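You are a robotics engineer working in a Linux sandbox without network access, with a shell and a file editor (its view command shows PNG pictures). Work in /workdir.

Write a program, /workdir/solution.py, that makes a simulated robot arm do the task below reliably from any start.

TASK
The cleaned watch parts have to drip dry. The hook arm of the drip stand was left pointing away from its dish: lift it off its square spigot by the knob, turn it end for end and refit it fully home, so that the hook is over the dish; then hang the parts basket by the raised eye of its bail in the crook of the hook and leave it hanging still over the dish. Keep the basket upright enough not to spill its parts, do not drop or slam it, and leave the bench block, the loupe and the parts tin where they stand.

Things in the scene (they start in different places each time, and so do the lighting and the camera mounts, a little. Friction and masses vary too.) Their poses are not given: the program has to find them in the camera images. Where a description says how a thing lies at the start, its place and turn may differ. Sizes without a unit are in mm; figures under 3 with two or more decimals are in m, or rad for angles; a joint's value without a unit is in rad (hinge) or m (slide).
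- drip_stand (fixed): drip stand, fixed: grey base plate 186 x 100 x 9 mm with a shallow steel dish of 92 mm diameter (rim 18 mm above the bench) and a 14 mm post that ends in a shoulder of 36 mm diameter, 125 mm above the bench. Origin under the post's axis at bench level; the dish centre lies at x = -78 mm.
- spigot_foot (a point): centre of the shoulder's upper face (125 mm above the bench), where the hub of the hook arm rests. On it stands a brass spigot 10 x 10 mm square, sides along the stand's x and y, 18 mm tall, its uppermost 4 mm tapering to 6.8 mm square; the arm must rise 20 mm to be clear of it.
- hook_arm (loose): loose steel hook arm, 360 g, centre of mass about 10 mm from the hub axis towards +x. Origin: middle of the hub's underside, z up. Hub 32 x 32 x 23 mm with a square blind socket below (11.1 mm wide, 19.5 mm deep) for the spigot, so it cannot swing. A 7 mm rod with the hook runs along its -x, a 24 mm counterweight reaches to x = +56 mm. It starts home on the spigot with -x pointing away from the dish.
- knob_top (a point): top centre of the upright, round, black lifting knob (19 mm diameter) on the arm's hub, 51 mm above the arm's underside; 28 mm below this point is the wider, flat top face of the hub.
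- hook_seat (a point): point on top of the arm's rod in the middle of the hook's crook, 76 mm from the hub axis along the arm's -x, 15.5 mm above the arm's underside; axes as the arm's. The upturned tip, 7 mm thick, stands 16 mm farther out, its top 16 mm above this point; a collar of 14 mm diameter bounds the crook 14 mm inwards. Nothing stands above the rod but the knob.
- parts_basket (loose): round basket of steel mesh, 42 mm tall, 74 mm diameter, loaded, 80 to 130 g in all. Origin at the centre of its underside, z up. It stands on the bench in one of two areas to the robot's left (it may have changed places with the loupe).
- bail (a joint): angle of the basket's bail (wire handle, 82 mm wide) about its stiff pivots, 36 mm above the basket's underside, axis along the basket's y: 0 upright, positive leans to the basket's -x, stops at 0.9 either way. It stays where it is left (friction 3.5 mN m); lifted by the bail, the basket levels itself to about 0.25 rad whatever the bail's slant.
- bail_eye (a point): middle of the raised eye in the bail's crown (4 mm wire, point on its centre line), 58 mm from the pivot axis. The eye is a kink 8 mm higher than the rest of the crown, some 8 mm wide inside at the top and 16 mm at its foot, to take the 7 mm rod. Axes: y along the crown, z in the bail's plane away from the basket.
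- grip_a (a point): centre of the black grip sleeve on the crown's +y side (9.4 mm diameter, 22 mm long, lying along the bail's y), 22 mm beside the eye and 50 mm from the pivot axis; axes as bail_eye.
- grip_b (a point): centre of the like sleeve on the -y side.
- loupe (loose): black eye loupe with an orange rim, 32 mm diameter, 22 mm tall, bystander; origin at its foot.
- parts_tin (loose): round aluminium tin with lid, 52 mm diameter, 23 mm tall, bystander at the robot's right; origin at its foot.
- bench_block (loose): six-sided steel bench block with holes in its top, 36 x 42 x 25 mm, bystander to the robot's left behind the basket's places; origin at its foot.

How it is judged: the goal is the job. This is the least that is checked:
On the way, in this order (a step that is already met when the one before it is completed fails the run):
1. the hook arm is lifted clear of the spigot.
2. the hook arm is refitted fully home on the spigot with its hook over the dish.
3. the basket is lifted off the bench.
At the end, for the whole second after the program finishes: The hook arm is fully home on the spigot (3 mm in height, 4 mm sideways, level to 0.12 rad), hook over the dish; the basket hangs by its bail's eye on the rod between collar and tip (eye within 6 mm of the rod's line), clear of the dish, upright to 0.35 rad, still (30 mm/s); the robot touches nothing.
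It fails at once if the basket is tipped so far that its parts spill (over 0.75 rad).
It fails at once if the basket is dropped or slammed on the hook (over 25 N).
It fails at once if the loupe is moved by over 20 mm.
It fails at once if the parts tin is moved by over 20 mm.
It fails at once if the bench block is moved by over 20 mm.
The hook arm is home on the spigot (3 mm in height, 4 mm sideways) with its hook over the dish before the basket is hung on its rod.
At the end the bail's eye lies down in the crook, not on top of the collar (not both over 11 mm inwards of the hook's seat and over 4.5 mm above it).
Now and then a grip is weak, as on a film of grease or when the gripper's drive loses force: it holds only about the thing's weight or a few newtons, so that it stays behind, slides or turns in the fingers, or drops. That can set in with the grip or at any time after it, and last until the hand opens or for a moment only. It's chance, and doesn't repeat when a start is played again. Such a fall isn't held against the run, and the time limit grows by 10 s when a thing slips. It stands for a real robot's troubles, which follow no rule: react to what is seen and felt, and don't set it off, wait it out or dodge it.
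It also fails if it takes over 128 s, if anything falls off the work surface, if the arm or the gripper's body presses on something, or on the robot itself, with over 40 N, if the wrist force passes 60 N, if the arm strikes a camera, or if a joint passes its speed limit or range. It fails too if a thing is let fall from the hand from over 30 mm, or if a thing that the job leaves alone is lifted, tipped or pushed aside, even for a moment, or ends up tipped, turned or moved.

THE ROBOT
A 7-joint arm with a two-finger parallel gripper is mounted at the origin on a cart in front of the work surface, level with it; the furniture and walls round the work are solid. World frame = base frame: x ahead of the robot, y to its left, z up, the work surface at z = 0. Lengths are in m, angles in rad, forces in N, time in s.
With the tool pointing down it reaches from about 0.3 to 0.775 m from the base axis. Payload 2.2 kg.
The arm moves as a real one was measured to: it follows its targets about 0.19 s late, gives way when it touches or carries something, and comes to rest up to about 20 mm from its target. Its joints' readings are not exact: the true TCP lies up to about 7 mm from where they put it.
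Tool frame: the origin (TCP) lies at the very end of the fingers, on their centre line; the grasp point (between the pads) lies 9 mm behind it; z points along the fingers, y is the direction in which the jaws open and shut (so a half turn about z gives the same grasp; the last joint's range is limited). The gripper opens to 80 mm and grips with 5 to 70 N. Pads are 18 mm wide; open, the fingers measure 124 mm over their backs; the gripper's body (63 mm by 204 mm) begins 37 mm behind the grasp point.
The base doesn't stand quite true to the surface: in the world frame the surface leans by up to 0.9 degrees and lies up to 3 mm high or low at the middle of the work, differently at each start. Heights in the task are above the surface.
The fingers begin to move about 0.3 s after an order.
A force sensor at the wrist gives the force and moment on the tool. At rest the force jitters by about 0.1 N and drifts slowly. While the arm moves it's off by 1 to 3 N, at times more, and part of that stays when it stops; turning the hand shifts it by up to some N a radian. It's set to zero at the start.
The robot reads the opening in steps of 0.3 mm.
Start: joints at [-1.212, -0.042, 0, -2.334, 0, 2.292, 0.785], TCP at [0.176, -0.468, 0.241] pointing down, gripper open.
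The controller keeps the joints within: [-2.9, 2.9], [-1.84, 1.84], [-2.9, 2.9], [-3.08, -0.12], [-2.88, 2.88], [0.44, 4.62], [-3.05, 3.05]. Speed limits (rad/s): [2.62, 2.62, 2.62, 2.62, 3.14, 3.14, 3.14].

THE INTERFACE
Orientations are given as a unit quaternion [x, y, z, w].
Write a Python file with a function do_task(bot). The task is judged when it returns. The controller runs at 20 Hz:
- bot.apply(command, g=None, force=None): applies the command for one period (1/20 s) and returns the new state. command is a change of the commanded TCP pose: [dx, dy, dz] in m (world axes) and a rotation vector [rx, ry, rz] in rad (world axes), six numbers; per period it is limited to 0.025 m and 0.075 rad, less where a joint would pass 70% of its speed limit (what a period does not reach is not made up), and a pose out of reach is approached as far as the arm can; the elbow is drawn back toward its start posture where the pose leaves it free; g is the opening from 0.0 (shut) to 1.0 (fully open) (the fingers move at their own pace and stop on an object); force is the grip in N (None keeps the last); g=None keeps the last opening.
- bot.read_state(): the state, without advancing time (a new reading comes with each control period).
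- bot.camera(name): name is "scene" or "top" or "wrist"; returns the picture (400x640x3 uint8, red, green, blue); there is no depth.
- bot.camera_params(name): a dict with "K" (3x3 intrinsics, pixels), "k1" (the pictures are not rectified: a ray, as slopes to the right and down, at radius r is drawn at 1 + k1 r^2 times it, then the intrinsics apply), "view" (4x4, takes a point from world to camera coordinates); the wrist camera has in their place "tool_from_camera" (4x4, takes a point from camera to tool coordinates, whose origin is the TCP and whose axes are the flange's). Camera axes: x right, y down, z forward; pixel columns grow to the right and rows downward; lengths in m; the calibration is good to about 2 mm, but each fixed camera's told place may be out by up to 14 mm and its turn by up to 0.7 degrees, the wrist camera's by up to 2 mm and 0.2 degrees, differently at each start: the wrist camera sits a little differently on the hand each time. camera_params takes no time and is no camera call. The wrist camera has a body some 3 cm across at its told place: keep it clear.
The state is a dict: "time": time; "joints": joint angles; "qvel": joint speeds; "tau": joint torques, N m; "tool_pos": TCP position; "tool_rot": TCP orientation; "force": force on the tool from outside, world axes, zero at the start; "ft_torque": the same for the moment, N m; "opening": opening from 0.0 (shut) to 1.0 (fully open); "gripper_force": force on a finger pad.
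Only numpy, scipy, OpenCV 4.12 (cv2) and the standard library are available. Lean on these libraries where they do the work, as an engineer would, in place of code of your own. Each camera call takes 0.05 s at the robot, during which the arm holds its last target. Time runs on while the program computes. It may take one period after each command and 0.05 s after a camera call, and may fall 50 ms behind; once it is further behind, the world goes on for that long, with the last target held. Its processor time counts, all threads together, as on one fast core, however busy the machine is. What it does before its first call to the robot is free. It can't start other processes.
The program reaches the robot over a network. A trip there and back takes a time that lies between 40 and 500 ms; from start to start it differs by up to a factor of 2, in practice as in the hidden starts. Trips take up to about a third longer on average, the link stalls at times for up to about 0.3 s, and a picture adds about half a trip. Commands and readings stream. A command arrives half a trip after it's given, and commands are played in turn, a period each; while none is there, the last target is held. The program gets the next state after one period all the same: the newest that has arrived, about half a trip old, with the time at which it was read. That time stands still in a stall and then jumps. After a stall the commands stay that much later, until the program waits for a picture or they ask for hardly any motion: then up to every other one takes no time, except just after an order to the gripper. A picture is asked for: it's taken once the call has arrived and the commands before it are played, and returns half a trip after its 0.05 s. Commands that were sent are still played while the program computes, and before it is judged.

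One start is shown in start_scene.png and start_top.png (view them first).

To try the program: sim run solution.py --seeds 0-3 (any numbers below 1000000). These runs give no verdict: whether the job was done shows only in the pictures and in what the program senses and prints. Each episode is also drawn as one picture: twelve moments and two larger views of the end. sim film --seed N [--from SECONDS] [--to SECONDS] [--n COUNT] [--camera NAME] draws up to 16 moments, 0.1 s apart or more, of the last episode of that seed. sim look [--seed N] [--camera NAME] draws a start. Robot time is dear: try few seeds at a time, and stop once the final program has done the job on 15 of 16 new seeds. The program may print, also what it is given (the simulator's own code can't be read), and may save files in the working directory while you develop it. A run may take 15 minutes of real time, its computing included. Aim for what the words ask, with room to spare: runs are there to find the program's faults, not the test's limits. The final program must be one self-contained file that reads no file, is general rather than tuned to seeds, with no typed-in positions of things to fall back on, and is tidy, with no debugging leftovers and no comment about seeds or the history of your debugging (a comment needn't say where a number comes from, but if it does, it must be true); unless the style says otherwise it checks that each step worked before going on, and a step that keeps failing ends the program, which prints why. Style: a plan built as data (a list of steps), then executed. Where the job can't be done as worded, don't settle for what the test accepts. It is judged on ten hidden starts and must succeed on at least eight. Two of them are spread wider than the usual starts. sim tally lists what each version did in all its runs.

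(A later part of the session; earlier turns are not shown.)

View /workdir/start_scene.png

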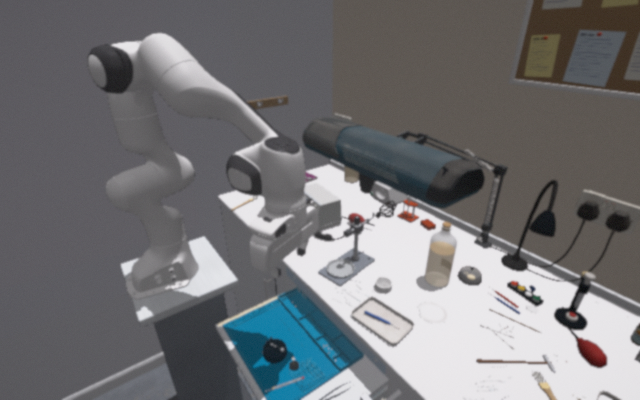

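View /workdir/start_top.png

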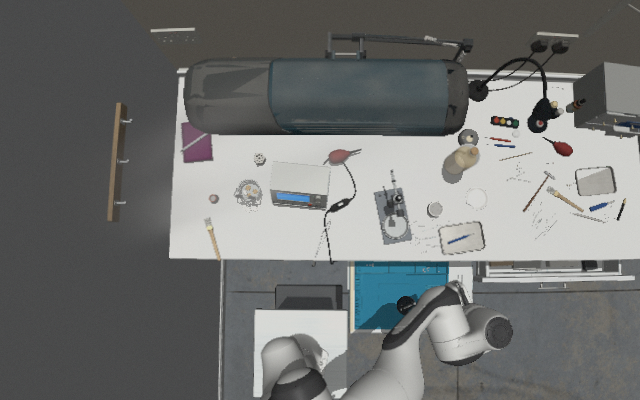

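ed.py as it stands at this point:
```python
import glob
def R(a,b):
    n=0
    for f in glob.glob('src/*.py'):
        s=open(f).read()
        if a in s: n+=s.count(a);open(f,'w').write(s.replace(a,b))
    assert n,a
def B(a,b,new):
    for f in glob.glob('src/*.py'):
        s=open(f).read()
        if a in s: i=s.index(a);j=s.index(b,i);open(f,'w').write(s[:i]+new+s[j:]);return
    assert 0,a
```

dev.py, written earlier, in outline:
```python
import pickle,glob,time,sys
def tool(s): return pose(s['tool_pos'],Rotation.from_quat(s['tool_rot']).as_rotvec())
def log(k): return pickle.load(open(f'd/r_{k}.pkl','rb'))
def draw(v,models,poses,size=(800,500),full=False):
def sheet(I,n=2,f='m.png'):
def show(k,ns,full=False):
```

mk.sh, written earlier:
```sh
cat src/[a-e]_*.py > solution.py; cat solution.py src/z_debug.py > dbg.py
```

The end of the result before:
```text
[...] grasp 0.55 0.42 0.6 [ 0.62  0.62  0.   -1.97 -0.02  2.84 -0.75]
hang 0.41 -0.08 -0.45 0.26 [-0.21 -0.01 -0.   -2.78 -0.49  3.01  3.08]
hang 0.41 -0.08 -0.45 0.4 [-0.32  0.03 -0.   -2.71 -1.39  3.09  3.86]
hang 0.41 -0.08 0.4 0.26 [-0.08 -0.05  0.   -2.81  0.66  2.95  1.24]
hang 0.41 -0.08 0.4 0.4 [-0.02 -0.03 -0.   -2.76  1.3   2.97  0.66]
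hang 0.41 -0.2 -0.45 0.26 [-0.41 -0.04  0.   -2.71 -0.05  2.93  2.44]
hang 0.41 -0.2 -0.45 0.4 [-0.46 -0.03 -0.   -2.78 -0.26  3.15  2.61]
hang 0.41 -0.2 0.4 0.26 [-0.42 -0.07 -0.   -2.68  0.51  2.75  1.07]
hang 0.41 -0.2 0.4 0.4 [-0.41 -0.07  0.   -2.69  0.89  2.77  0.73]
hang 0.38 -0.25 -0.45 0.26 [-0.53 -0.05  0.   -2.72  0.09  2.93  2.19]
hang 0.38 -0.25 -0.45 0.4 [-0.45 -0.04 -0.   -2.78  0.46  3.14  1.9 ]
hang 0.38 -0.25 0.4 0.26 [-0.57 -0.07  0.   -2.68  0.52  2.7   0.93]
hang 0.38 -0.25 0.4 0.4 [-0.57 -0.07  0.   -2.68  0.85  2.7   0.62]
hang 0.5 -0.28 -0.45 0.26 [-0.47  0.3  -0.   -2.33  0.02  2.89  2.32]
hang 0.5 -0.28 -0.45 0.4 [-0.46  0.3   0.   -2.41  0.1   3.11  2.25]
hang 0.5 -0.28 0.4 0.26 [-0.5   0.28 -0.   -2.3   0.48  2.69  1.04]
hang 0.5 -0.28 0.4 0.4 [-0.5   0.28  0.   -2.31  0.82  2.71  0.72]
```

```bash
cd /workdir; python3 - <<'E'
from ed import *
B("    def sleeve_grip","        if abs(robot.gap - 9.4",'''    def sleeve_grips(self):
        """Tool poses astride a sleeve, from where it is now along its arc to where the bail is upright.

        The eye is on the camera's side of the fingers. The fingers lean to the bail's +x, which faces
        the robot now and the post later, so that the gripper's body clears the knob at the hook.
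        """
        if self.basket[:2, 0] @ self.basket[:2, 3] > 0:
            self.basket, self.bail = (T @ pose(rotvec=np.pi * Z) for T in (self.basket, self.bail))
        grip = bail_pose(self.basket, 0) @ SLEEVE_HOLD
        arc = [transform(bail_pose(self.basket, slant), SLEEVE)
               for slant in np.linspace(slant_of(self.basket, self.bail), 0, 4)]
        return [pose(point - arc[-1]) @ grip for point in arc]

    def grip_sleeve(self):
        """Nudge the bail upright between the open fingers, then close them on its sleeve."""
        robot = self.robot
        robot.move([self.sleeve_grips()[0] @ pose(-35 * MM * Z)], TRAVEL)
        robot.settle(2.5 * MM)
        if not self.measure_standing_basket(self.basket[:3, 3]):
            raise StepFailed("the basket was lost from sight", resume="find the basket")
        robot.move(self.sleeve_grips(), FINE)
        robot.settle(1 * MM)
        robot.work_fingers(0, SLEEVE_GRIP)
        self.held = inv(SLEEVE_HOLD)
        self.bail = bail_pose(self.basket, 0)
''')
R("ARM_SAG = ","SLEEVE_HOLD = pose(SLEEVE + 0.5 * MM * Y, -0.19 * Y) @ pointing_down(-8.5 * MM * Z, -np.pi / 2)   # tool on the bail\nARM_SAG = ")
B("    def bring_basket","        self.robot.settle(2 * MM)",'''    def bring_basket(self):
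        """Carry the basket low along the front of the bench, turning it round, until it is before the hook."""
        start = self.robot.goal @ self.held
        x, y, z = start[:3, 3]
        before_hook = self.hung(STAND_OFF, THREAD_HEIGHT)
        outward = 0.2 * max(x - FRONT_STRIP, 0) * (y < 0.3)
        entry = pose((FRONT_STRIP, y + outward, z), yaw_of(start) * Z)
        nearly_turned = pose((FRONT_STRIP, before_hook[1, 3] + 0.11, z), (yaw_of(self.arm) + 0.5) * Z)
        corner = pose(min(FRONT_STRIP + 0.02 - before_hook[0, 3], 0) * X + 0.02 * Y) @ before_hook
        self.carry([entry, nearly_turned, corner, before_hook], CARRY)
''')
R(", up=0.0, slant=0.0",", up=0.0");R(" @ pose(rotvec=slant * Y) @ pose(-BAIL_EYE)"," @ pose(-BAIL_EYE)")
R("        self.bail, self.basket = before_hook, raised(before_hook, -PIVOT_HEIGHT)\n","")
B("PIVOT_LAG = ","\n\ndef spread","")
B("        def fit_from(droop","            def place",'''        def fit_from(droop, slide):
            start = bail @ pose(hinge - slide * MM * Z, droop * X)

''')
R("lean + v[6]","slant + v[6]")
B("        level = np.arcsin","        fits = []","")
R("for start in starts:","for start in [(droop, slide) for slide in (0, 4) for droop in (0, 0.1, 0.2, 0.3, -0.1)]:")
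R("36 * MM)\n        for near","32 * MM)\n        for near")
E
sh mk.sh; rm d/r_*; sim run dbg.py --seeds 1-2; cat d/r_*.txt
```

```text
seed 1: ran (84.84 s, 1.85 s of it while the program computed)
  peaks (forces smoothed over 0.04 s; joint_speed as a share of its limit): {'wrist_N': 7.56, 'joint_speed': 0.37}
  printed:
    id 412054
    43.9 s, grip a sleeve: the fingers did not close on the sleeve
    57.0 s, grip a sleeve: the fingers did not close on the sleeve
    70.2 s, grip a sleeve: the fingers did not close on the sleeve
    83.1 s, grip a sleeve: the fingers did not close on the sleeve
    Giving up: 'grip a sleeve' failed 4 times.
    !!! the fingers did not close on the sleeve
seed 2: ran (111.91 s, 1.94 s of it while the program computed)
  peaks (forces smoothed over 0.04 s; joint_speed as a share of its limit): {'wrist_N': 5.89, 'joint_speed': 0.36}
  printed:
    id 412054
    61.1 s, grip a sleeve: the fingers did not close on the sleeve
    77.5 s, grip a sleeve: the fingers did not close on the sleeve
    94.0 s, grip a sleeve: the fingers did not close on the sleeve
    110.2 s, grip a sleeve: the fingers did not close on the sleeve
    Giving up: 'grip a sleeve' failed 4 times.
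    !!! the fingers did not close on the sleeve
seed 1 drawn, picture: /workdir/pics/film_6_1.png
seed 2 drawn, picture: /workdir/pics/film_6_2.png
2 run
0.0 survey the bench | F [0. 0. 0.] gap 80.1 gf 0 trim [0. 0. 0. 0. 0. 0.] err [0. 0. 0.] d7
0.5 find the stand | F [0. 0. 0.] gap 80.1 gf 0 trim [0. 0. 0. 0. 0. 0.] err [0. 0. 0.] d7
   v1 4.2 [0.94 0.97] arm [0. 0. 0.] yaw 3.142 tilt 0.000 held [ 10.46 -24.29 122.82] stand [ 571.65 -316.94   -1.23] -0.34
4.2 grip the knob | F [ 0.54 -0.14 -0.  ] gap 50.0 gf 0 trim [0. 0. 0. 0. 0. 0.] err [1.49 1.07 3.69] d10
   v2 8.0 [0.95 0.96] arm [ 0.03 -0.3   1.  ] yaw 3.142 tilt 0.014 held [-3.85  1.16 67.32] stand [ 572.37 -315.18   -1.33] -0.34
13.4 lift the arm off the spigot | F [-0.66 -0.23  0.3 ] gap 17.7 gf 60 trim [ -0.53   2.08   3.33   3.18 -14.26  -4.6 ] err [0. 0. 0.] d11
   v3 16.7 [0.94 0.87] arm [-1.37 -0.38 25.36] yaw 3.141 tilt 0.019 held [ 0.78  0.78 30.15] stand [ 572.14 -315.52   -0.85] -0.34
16.7 turn the arm | F [-0.19 -0.35 -3.25] gap 17.7 gf 60 trim [ -0.39   1.63   5.66   3.79 -11.63  -4.65] err [ 1.07 -0.28  1.35] d10
22.4 seat the arm | F [-0.58  0.38 -3.42] gap 17.7 gf 60 trim [  3.15  -0.75   5.01 -11.77  -9.04   0.77] err [ 2.05 -0.3  -0.02] d10
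   v4 23.3 [0.75 0.85] arm [ 2.17  3.07 25.62] yaw 0.002 tilt 0.036 held [ 0.87  0.6  30.17] stand [ 573.95 -317.92    0.98] -0.33
   v5 27.4 [0.8  0.88] arm [ 0.9   1.62 21.41] yaw 0.004 tilt 0.015 held [ 0.88  0.61 30.22] stand [ 573.99 -317.31    0.75] -0.33
   v6 31.5 [0.93 0.87] arm [-1.35  1.5  22.71] yaw 0.002 tilt 0.014 held [ 0.86  0.61 30.23] stand [ 573.73 -317.97   -0.36] -0.33
   v7 35.4 [0.92 0.87] arm [ 0.86 -0.09 22.08] yaw 0.002 tilt 0.001 held [ 0.91  0.61 30.2 ] stand [ 574.16 -317.55   -0.17] -0.33
   v8 38.7 [0.86 0.88] arm [ 0.33  0.96 -0.38] yaw -0.000 tilt 0.018 held [ 0.65  0.53 30.24] stand [ 573.99 -317.      0.25] -0.33
38.7 release the knob | F [-2.38  1.79  0.64] gap 17.7 gf 60 trim [  3.18  -0.87   4.55 -12.53  -4.82  -3.36] err [-0.38 -0.26 -7.09] d11
42.0 check the arm | F [-0.78  0.76  0.08] gap 50.0 gf 0 trim [  3.18  -0.87   4.55 -12.53  -4.82  -3.36] err [-6.18  3.48  0.11] d11
   v9 42.8 [0.93 0.92] arm [ 1.43  1.16 -1.22] yaw 0.002 tilt 0.027 held [ 1.29 -7.69 75.97] stand [ 574.07 -317.38    0.83] -0.33
42.8 find the basket | F [-0.76  0.7   0.12] gap 50.0 gf 0 trim [  3.18  -0.87   4.55 -12.53  -4.82  -3.36] err [-6.11  3.44  0.14] d10
   v10 47.5 [0.93 0.94] basket [522.39 382.36   7.52] yaw 0.05 tilt 0.02 slant -0.56 eye/tool [-24.46 -43.79 102.97] droop -0.04
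   v10 47.5 [0.71 0.85] basket [516.58 379.13   1.57] yaw 0.05 tilt 0.00 slant -0.46 eye/tool [-26.13 -44.06 105.86] droop -0.02
47.5 grip a sleeve | F [-1.17  0.83 -0.21] gap 32.0 gf 0 trim [  3.18  -0.87   4.55 -12.53  -4.82  -3.36] err [-4.31  3.54 -1.04] d11
   v11 52.2 [0.87 0.96] basket [521.12 381.82   7.1 ] yaw 0.04 tilt 0.02 slant -0.56 eye/tool [21.03 -8.22 21.26] droop 0.00
   v11 52.2 [0.59 0.84] basket [513.15 378.87   2.08] yaw 0.05 tilt 0.01 slant -0.40 eye/tool [20.55 -7.41 21.58] droop 0.02
!!! the fingers did not close on the sleeve
61.1 find the basket | F [-0.91  0.57  0.14] gap 35.9 gf 0 trim [ 0.97  4.48  0.92 -4.4   4.45 -2.64] err [-3.64 -5.89  4.67] d11
   v12 63.8 [0.9  0.94] basket [525.03 382.59   8.1 ] yaw 0.14 tilt 0.01 slant -0.72 eye/tool [-17.17 -35.45 113.61] droop -0.10
   v12 63.8 [0.68 0.8 ] basket [525.79 378.73   3.96] yaw 0.14 tilt 0.00 slant -0.79 eye/tool [-20.32 -37.36 120.57] droop -0.09
63.8 grip a sleeve | F [-0.97  1.25 -0.12] gap 32.0 gf 0 trim [ 0.97  4.48  0.92 -4.4   4.45 -2.64] err [-4.43 -5.89  2.48] d11
   v13 68.5 [0.85 0.93] basket [523.64 382.26   7.16] yaw 0.14 tilt 0.02 slant -0.72 eye/tool [21.54 -9.75 21.51] droop 0.00
   v13 68.5 [0.56 0.26] basket [510.77 382.9    8.82] yaw 0.10 tilt 0.01 slant -0.31 eye/tool [26.7  -4.36  6.96] droop 0.03
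!!! the fingers did not close on the sleeve
77.5 find the basket | F [-0.57  0.75  0.39] gap 35.9 gf 0 trim [ 1.61  2.76  0.25 -9.92  1.5  -0.22] err [-3.58 -5.21  5.28] d11
   v14 80.2 [0.89 0.93] basket [525.   382.67   8.01] yaw 0.14 tilt 0.02 slant -0.72 eye/tool [-15.05 -38.82 113.53] droop -0.10
   v14 80.2 [0.7  0.97] basket [521.67 379.99   4.23] yaw 0.15 tilt 0.01 slant -0.65 eye/tool [-15.64 -38.75 114.55] droop -0.08
80.2 grip a sleeve | F [-1.    0.91  0.15] gap 32.0 gf 0 trim [ 1.61  2.76  0.25 -9.92  1.5  -0.22] err [-5.2  -4.36  3.33] d11
   v15 84.8 [0.89 0.92] basket [523.75 382.57   7.31] yaw 0.14 tilt 0.02 slant -0.72 eye/tool [21.91 -9.72 21.22] droop 0.00
   v15 84.8 [0.62 0.32] basket [510.59 382.73   8.06] yaw 0.10 tilt 0.01 slant -0.30 eye/tool [26.72 -4.25  7.44] droop 0.03
!!! the fingers did not close on the sleeve
94.0 find the basket | F [-0.54  0.43  0.34] gap 35.9 gf 0 trim [ 1.71  2.93  0.41 -9.57  1.4  -0.1 ] err [-3.6  -5.5   5.11] d11
   v16 96.6 [0.9  0.94] basket [525.05 382.83   8.4 ] yaw 0.15 tilt 0.02 slant -0.72 eye/tool [-15.67 -38.68 113.49] droop -0.10
   v16 96.6 [0.69 0.95] basket [521.84 380.5    4.85] yaw 0.15 tilt 0.00 slant -0.65 eye/tool [-16.21 -38.57 114.37] droop -0.08
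96.6 grip a sleeve | F [-1.27  0.79  0.31] gap 32.0 gf 0 trim [ 1.71  2.93  0.41 -9.57  1.4  -0.1 ] err [-5.11 -4.26  2.79] d11
   v17 101.2 [0.63 0.65] basket [521.09 384.98   7.64] yaw 0.14 tilt 0.03 slant -0.64 eye/tool [22.29 -9.16 19.04] droop -0.01
   v17 101.2 [0.55 0.4 ] basket [507.28 382.32   5.58] yaw 0.13 tilt 0.00 slant -0.27 eye/tool [24.91 -5.57 10.99] droop 0.03
!!! the fingers did not close on the sleeve
```

```bash
cd /workdir; python3 -c "
from dev import *
ticks(412054,52,59,5);print();ticks(412054,22,36,4)" | sed 's/q \[[^]]*\]//'; sim film --seed 2 --from 52.5 --to 57 --n 12 --camera wrist
```

```text
52.36 [501. 357. 111.] err [ 1.7  0.7 -0.4  1.9  1.4  4.4] trim [-3.  1.  4. -2. -9. -1.]  F [-0.7  0.5  0.2] 32.0 0
52.63 [500. 357. 105.] err [3.  0.8 5.7 1.  1.3 4.6] trim [-3.  1.  4. -2. -9. -2.]  F [-0.7  0.6  0.2] 32.0 0
52.83 [497. 357.  93.] err [ 5.7  1.  17.9 -0.6  1.   5. ] trim [-4.  1.  4. -3. -9. -3.]  F [-0.7  0.6  0.1] 32.0 0
53.06 [495. 357.  81.] err [ 8.   0.1 29.1 -5.   1.5  4. ] trim [-4.  1.  4. -3. -9. -3.]  F [-0.7 -0.5 -1.2] 32.0 0
53.36 [501. 357.  80.] err [-1.2 -0.1 25.9 -3.   0.9  3.9] trim [ -4.   1.   4.  -2. -10.  -4.]  F [-0.8  0.9  1.1] 32.0 0
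53.58 [513. 357.  83.] err [-16.7  -1.9  13.8  -3.8   1.8   3. ] trim [ -4.   1.   4.  -1. -11.  -4.]  F [-1.   1.5  0.7] 32.0 0
53.88 [520. 358.  84.] err [-27.2  -3.8  -0.6  -6.6   5.3   1.2] trim [ -4.   2.   3.  -0. -12.  -4.]  F [-0.7 -0.1 -1.1] 32.0 0
54.12 [520. 358.  84.] err [-22.3  -4.3   0.2  -1.4  -4.3  -0.5] trim [ -4.   2.   3.   0. -11.  -4.]  F [-0.9  0.1 -0.9] 32.0 0
54.38 [520. 358.  84.] err [ -9.7  -1.8   5.5   7.4 -20.3  -3.5] trim [-4.  3.  2. -2. -6. -3.]  F [-0.7  1.2  0.9] 32.0 0
54.63 [520. 358.  84.] err [ -6.2  -4.2   1.3   1.4 -14.   -8. ] trim [-3.  3.  1. -3. -3. -2.]  F [-0.7  0.8  0.3] 32.0 0
54.85 [520. 358.  84.] err [ -5.2  -2.3   1.9   3.7 -14.6  -4.1] trim [-2.  4.  1. -3. -1. -1.]  F [-0.6  0.  -0.2] 32.0 0
55.12 [520. 358.  84.] err [ -5.   -1.2   1.6   4.3 -12.4  -0.4] trim [-1.  4.  1. -4.  1. -1.]  F [-1.1  0.4 -0.4] 32.0 0
55.36 [520. 358.  84.] err [ -4.2  -0.4   1.3   4.3 -10.8   1.2] trim [-1.  4.  1. -4.  3. -1.]  F [-0.4  1.   0.6] 32.0 0
55.62 [520. 358.  84.] err [-3.5 -0.7  1.1  2.1 -6.6  1.7] trim [-0.  4.  1. -5.  4. -2.]  F [-0.7  0.3  0.2] 32.0 0
55.86 [520. 358.  84.] err [-2.9 -0.9  0.4  0.8 -4.3  1.5] trim [ 0.  4.  1. -5.  4. -2.]  F [-0.8 -0.3 -0.1] 32.0 0
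56.13 [520. 358.  84.] err [-1.9 -0.   0.6  1.8 -3.8  2.3] trim [ 1.  4.  0. -5.  5. -2.]  F [-0.6  0.4  0.5] 32.0 0
56.38 [520. 358.  84.] err [-1.7 -1.9 -1.8 -2.3  0.9  0.4] trim [ 1.  4.  1. -5.  5. -2.]  F [-0.4 -0.3 -0.7] 32.0 0
56.62 [520. 358.  84.] err [-1.1 -0.8 -0.9 -1.3  0.3  0.7] trim [ 1.  4.  1. -4.  4. -3.]  F [-1.1  1.   0.3] 32.0 0
56.81 [520. 358.  84.] err [-0.4  0.5 -0.1  0.6 -1.1  1.7] trim [ 1.  4.  1. -4.  4. -3.]  F [-1.   0.8  0.4] 32.0 0
57.09 [520. 358.  84.] err [ 0.1  0.7 -0.1  0.7 -0.3  1.4] trim [ 1.  4.  1. -4.  4. -3.]  F [-1.   0.1  0.1] 32.0 0
57.39 [520. 358.  84.] err [ 0.2  1.  -0.1  1.  -0.5  1.6] trim [ 1.  4.  1. -4.  4. -3.]  F [-0.6  0.4  0.2] 31.5 0
57.62 [520. 358.  84.] err [ 0.2  1.  -0.1  1.  -0.5  1.6] trim [ 1.  4.  1. -4.  4. -3.]  F [-0.8  0.6  0.2] 11.3 0
57.86 [520. 358.  84.] err [ 0.2  1.  -0.1  1.  -0.5  1.6] trim [ 1.  4.  1. -4.  4. -3.]  F [-0.8  0.6  0.1] 0.6 0
58.10 [520. 358.  84.] err [ 0.2  1.  -0.1  1.  -0.5  1.6] trim [ 1.  4.  1. -4.  4. -3.]  F [-0.8  0.6  0.1] 0.6 0
58.38 [520. 358.  84.] err [ 0.2  1.  -0.1  1.  -0.5  1.6] trim [ 1.  4.  1. -4.  4. -3.]  F [-0.8  0.6  0.2] 0.6 0
58.62 [520. 358.  84.] err [ 0.2  1.  -0.1  1.  -0.5  1.6] trim [ 1.  4.  1. -4.  4. -3.]  F [-0.9  0.6  0. ] 0.6 0
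58.84 [520. 358.  84.] err [ 0.2  1.  -0.1  1.  -0.5  1.6] trim [ 1.  4.  1. -4.  4. -3.]  F [-0.8  0.6  0. ] 3.9 0

22.02 [ 572. -313.  181.] err [-3.3  0.7 -0.3  9.5  1.3 -2.8] trim [  3.  -1.   5. -10.  -9.   2.]  F [-1.2 -0.8 -4.5] 17.7 60
22.22 [ 572. -313.  181.] err [-2.7  0.6 -0.3  7.5  1.9  0.3] trim [  3.  -1.   5. -11.  -9.   2.]  F [-1.1 -0.4 -4.4] 17.7 60
22.38 [ 572. -313.  181.] err [-2.   0.3  0.   6.6  1.3  2.5] trim [  3.  -1.   5. -12.  -9.   1.]  F [-0.6 -0.1 -3.4] 17.7 60
23.44 [ 572. -313.  181.] err [ 0.4 -0.3  0.8  1.3  1.7  5.9] trim [  3.  -1.   5. -12.  -9.   0.]  F [-0.8  0.6 -3.4] 17.7 60
23.69 [ 569. -316.  179.] err [ 3.2  1.8  3.2 -7.6 29.5  1.6] trim [  3.  -1.   5. -11.  -9.  -1.]  F [-0.7  0.5 -3.3] 17.7 60
23.85 [ 568. -316.  178.] err [ 3.8  2.2  3.7 -9.5 35.3  0.8] trim [  3.  -0.   5. -12.  -9.  -2.]  F [-0.7  0.4 -3.3] 17.7 60
24.04 [ 568. -316.  178.] err [ 4.8  2.9  4.3 -6.4 32.3  1.1] trim [  3.  -0.   5. -12.  -9.  -3.]  F [-0.1  0.8 -2.4] 17.7 60
24.24 [ 568. -316.  178.] err [ 5.6  1.4  3.8  0.1 21.8  0.9] trim [  2.  -0.   4. -13. -10.  -3.]  F [ 0.8  1.1 -2.3] 17.7 60
24.45 [ 568. -316.  178.] err [ 3.5 -1.2  1.3  4.9 14.9 -0.3] trim [  2.  -0.   4. -14. -12.  -2.]  F [ 0.1  0.4 -3.1] 17.7 60
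24.68 [ 568. -316.  178.] err [ 3.5 -1.4  0.5  6.8 10.4  0.6] trim [  2.   0.   4. -15. -14.  -2.]  F [-0.   1.1 -3.1] 17.7 60
24.88 [ 568. -316.  178.] err [ 3.2 -1.7 -0.1  7.2  8.6  1.1] trim [  1.   1.   5. -16. -15.  -2.]  F [ 0.2  1.2 -2.7] 17.7 60
25.06 [ 568. -316.  178.] err [ 3.1 -1.8 -0.6  6.8  6.4  1.8] trim [  1.   1.   5. -17. -16.  -2.]  F [-0.   0.2 -2.6] 17.7 60
25.28 [ 568. -316.  178.] err [ 3.5 -1.8 -0.8  5.8  3.   2.8] trim [  1.   1.   5. -18. -16.  -3.]  F [-0.6  1.1 -2.8] 17.7 60
25.45 [ 568. -316.  178.] err [ 3.  -1.9 -1.5  5.2  2.8  2.4] trim [  0.   1.   5. -18. -17.  -3.]  F [-0.9  0.3 -4.1] 17.7 60
25.67 [ 568. -316.  178.] err [ 3.  -1.8 -1.7  4.1  1.4  2.3] trim [ -0.   2.   5. -19. -17.  -3.]  F [-0.4  0.6 -3.4] 17.7 60
25.89 [ 568. -316.  178.] err [ 2.9 -1.6 -1.7  3.   0.3  2.2] trim [ -1.   2.   6. -19. -17.  -3.]  F [-0.2  0.3 -3. ] 17.7 60
26.06 [ 568. -316.  178.] err [ 2.5 -1.6 -2.1  2.4  0.6  1.5] trim [ -1.   2.   6. -19. -17.  -4.]  F [-1.   0.6 -3.7] 17.7 60
26.28 [ 568. -316.  178.] err [ 2.6 -1.4 -1.7  1.5 -0.6  1.5] trim [ -1.   2.   6. -19. -17.  -4.]  F [-0.4  0.4 -3.3] 17.7 60
26.37 [ 568. -316.  178.] err [ 2.2 -1.5 -1.8  0.8  0.4  0.4] trim [ -2.   2.   6. -19. -17.  -4.]  F [-0.6  0.6 -3.6] 17.7 60
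27.52 [ 568. -316.  178.] err [ 1.4 -0.4 -0.7 -1.  -1.5  0.6] trim [ -2.   2.   6. -19. -17.  -4.]  F [-0.7  0.5 -3.6] 17.7 60
27.69 [ 568. -318.  177.] err [  1.3   1.2   0.6 -11.5  -2.2   3. ] trim [ -2.   2.   7. -19. -16.  -4.]  F [-0.8  0.5 -3.5] 17.7 60
27.87 [ 568. -318.  176.] err [  1.3   1.7   1.  -15.1  -2.5   3.8] trim [ -2.   2.   7. -19. -16.  -4.]  F [-0.7  0.6 -3.5] 17.7 60
28.11 [ 568. -318.  176.] err [  0.5   1.3   0.7 -15.4  -1.2   2.5] trim [ -2.   3.   7. -19. -16.  -4.]  F [-1.2  0.5 -3.2] 17.7 60
28.32 [ 568. -318.  176.] err [ -0.2   1.1   0.6 -11.2  -2.6   0.9] trim [ -2.   2.   7. -18. -16.  -4.]  F [-1.1  0.3 -3.4] 17.7 60
28.49 [ 568. -318.  176.] err [-0.6  0.8  0.6 -7.9 -4.3  0.1] trim [ -2.   2.   7. -17. -15.  -4.]  F [-0.3  1.2 -3.3] 17.7 60
28.68 [ 568. -318.  176.] err [-1.4  0.7  0.4 -6.1 -4.3 -0.2] trim [ -2.   2.   7. -16. -15.  -4.]  F [ 0.   1.  -2.7] 17.7 60
28.90 [ 568. -318.  176.] err [-1.2  1.2  0.7 -4.9 -5.1  0.2] trim [ -1.   2.   7. -16. -14.  -4.]  F [-0.4  1.  -3.3] 17.7 60
29.10 [ 568. -318.  176.] err [-1.5  1.3  0.7 -4.1 -5.4  0.2] trim [ -1.   2.   6. -15. -13.  -4.]  F [-0.1  0.6 -3.4] 17.7 60
29.29 [ 568. -318.  176.] err [-1.5  1.4  0.8 -3.4 -5.8  0.5] trim [ -1.   2.   6. -15. -12.  -4.]  F [-0.7  0.9 -3.3] 17.7 60
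29.50 [ 568. -318.  176.] err [-1.5  1.5  0.8 -2.9 -5.8  0.5] trim [ -1.   2.   6. -15. -11.  -4.]  F [-0.1  1.1 -3.1] 17.7 60
29.70 [ 568. -318.  176.] err [-1.5  1.4  0.7 -2.6 -5.6  0.4] trim [ -0.   1.   6. -14. -10.  -4.]  F [-0.5  1.1 -3.2] 17.7 60
29.92 [ 568. -318.  176.] err [-1.7  1.2  0.5 -2.1 -4.8 -0.1] trim [ -0.   1.   6. -14. -10.  -4.]  F [-1.   0.5 -3.9] 17.7 60
30.12 [ 568. -318.  176.] err [-1.6  1.1  0.5 -1.9 -4.3 -0.2] trim [ -0.   1.   6. -14.  -9.  -4.]  F [-0.7  0.7 -3.3] 17.7 60
30.32 [ 568. -318.  176.] err [-1.6  1.   0.4 -1.6 -3.8 -0.2] trim [  0.   1.   6. -13.  -9.  -4.]  F [-0.3  0.7 -3.6] 17.7 60
30.52 [ 568. -318.  176.] err [-0.5  1.3  1.1 -1.8 -5.5  1.5] trim [  0.   1.   6. -13.  -8.  -4.]  F [-0.1  1.1 -2.9] 17.7 60
31.59 [ 568. -318.  176.] err [ 0.1  0.8  1.2 -1.4 -4.1  1.3] trim [  0.   1.   6. -13.  -8.  -4.]  F [-0.6  0.6 -3.5] 17.7 60
31.82 [ 569. -319.  176.] err [ -0.9   1.7   1.   -3.8 -11.    1.9] trim [  0.   1.   5. -13.  -7.  -4.]  F [-0.7  0.7 -3.6] 17.7 60
32.02 [ 569. -319.  177.] err [ -1.2   2.    1.   -4.6 -13.    2.1] trim [  0.   1.   5. -13.  -7.  -5.]  F [-0.7  0.8 -3.4] 17.7 60
32.22 [ 569. -319.  177.] err [ -1.2   2.    1.   -4.4 -12.8   2.1] trim [  0.   0.   5. -13.  -6.  -5.]  F [ 0.1  1.1 -3. ] 17.7 60
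32.40 [ 569. -319.  177.] err [ -1.6   1.4   0.8  -4.2 -11.1   1. ] trim [  0.   0.   5. -12.  -5.  -5.]  F [ 0.5  0.6 -2.5] 17.7 60
32.62 [ 569. -319.  177.] err [-2.1  1.4  0.9 -2.4 -7.1  0.1] trim [  1.   0.   5. -12.  -5.  -4.]  F [-0.8  0.6 -3. ] 17.7 60
32.82 [ 569. -319.  177.] err [-2.5  1.2  0.9 -1.3 -4.5 -1.1] trim [  1.  -0.   5. -12.  -4.  -4.]  F [-0.7  1.2 -3.2] 17.7 60
33.01 [ 569. -319.  177.] err [-2.6  1.   0.5 -0.8 -2.9 -1. ] trim [  2.  -0.   5. -12.  -4.  -4.]  F [-0.4  0.8 -3.1] 17.7 60
33.22 [ 569. -319.  177.] err [-2.3  1.1  0.7 -0.4 -2.1 -0.9] trim [  2.  -0.   5. -12.  -4.  -4.]  F [-0.1  0.7 -3.4] 17.7 60
33.41 [ 569. -319.  177.] err [-1.9  1.1  0.9 -0.3 -1.7 -0.7] trim [  2.  -0.   5. -12.  -4.  -4.]  F [-0.5  1.  -3.1] 17.7 60
33.58 [ 569. -319.  177.] err [-1.3  1.2  1.1 -0.1 -1.8  0.3] trim [  2.  -1.   5. -12.  -4.  -4.]  F [-1.1  0.7 -3.5] 17.7 60
33.82 [ 569. -319.  177.] err [-1.   1.   1.1  0.  -1.1  0.3] trim [  3.  -1.   4. -12.  -4.  -4.]  F [-0.5  0.9 -2.6] 17.7 60
34.00 [ 569. -319.  177.] err [-1.   0.8  0.7  0.5  0.   0.2] trim [  3.  -1.   4. -12.  -4.  -4.]  F [-0.3  0.7 -3.1] 17.7 60
34.19 [ 569. -319.  177.] err [-1.4  0.6 -0.   0.9  1.8 -1.2] trim [  3.  -1.   4. -12.  -4.  -4.]  F [-0.3  1.  -2.9] 17.7 60
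34.40 [ 569. -319.  177.] err [-0.8  0.4  0.   0.7  1.3 -0.3] trim [  3.  -1.   5. -12.  -5.  -3.]  F [ 0.4  0.9 -2.4] 17.7 60
34.60 [ 569. -319.  177.] err [-0.1  0.4  0.4  0.3  0.5  0.5] trim [  3.  -1.   5. -13.  -5.  -3.]  F [ 0.1  0.8 -2.4] 17.7 60
35.50 [ 569. -319.  176.] err [ 1.1 -0.1  0.7 -0.3 -0.2  1.8] trim [  3.  -1.   5. -13.  -5.  -3.]  F [-0.8  0.6 -3.7] 17.7 60
35.65 [ 570. -319.  173.] err [ 1.  -0.1  3.7 -0.3 -0.3  1.7] trim [  3.  -1.   5. -13.  -5.  -3.]  F [-0.6  0.8 -3.4] 17.7 60
35.88 [ 570. -319.  170.] err [ 0.9 -0.2  7.3 -0.3 -0.3  1.7] trim [  3.  -1.   5. -13.  -5.  -3.]  F [-0.5  0.5 -3.5] 17.7 60
picture: /workdir/pics/part_0_2.png
```

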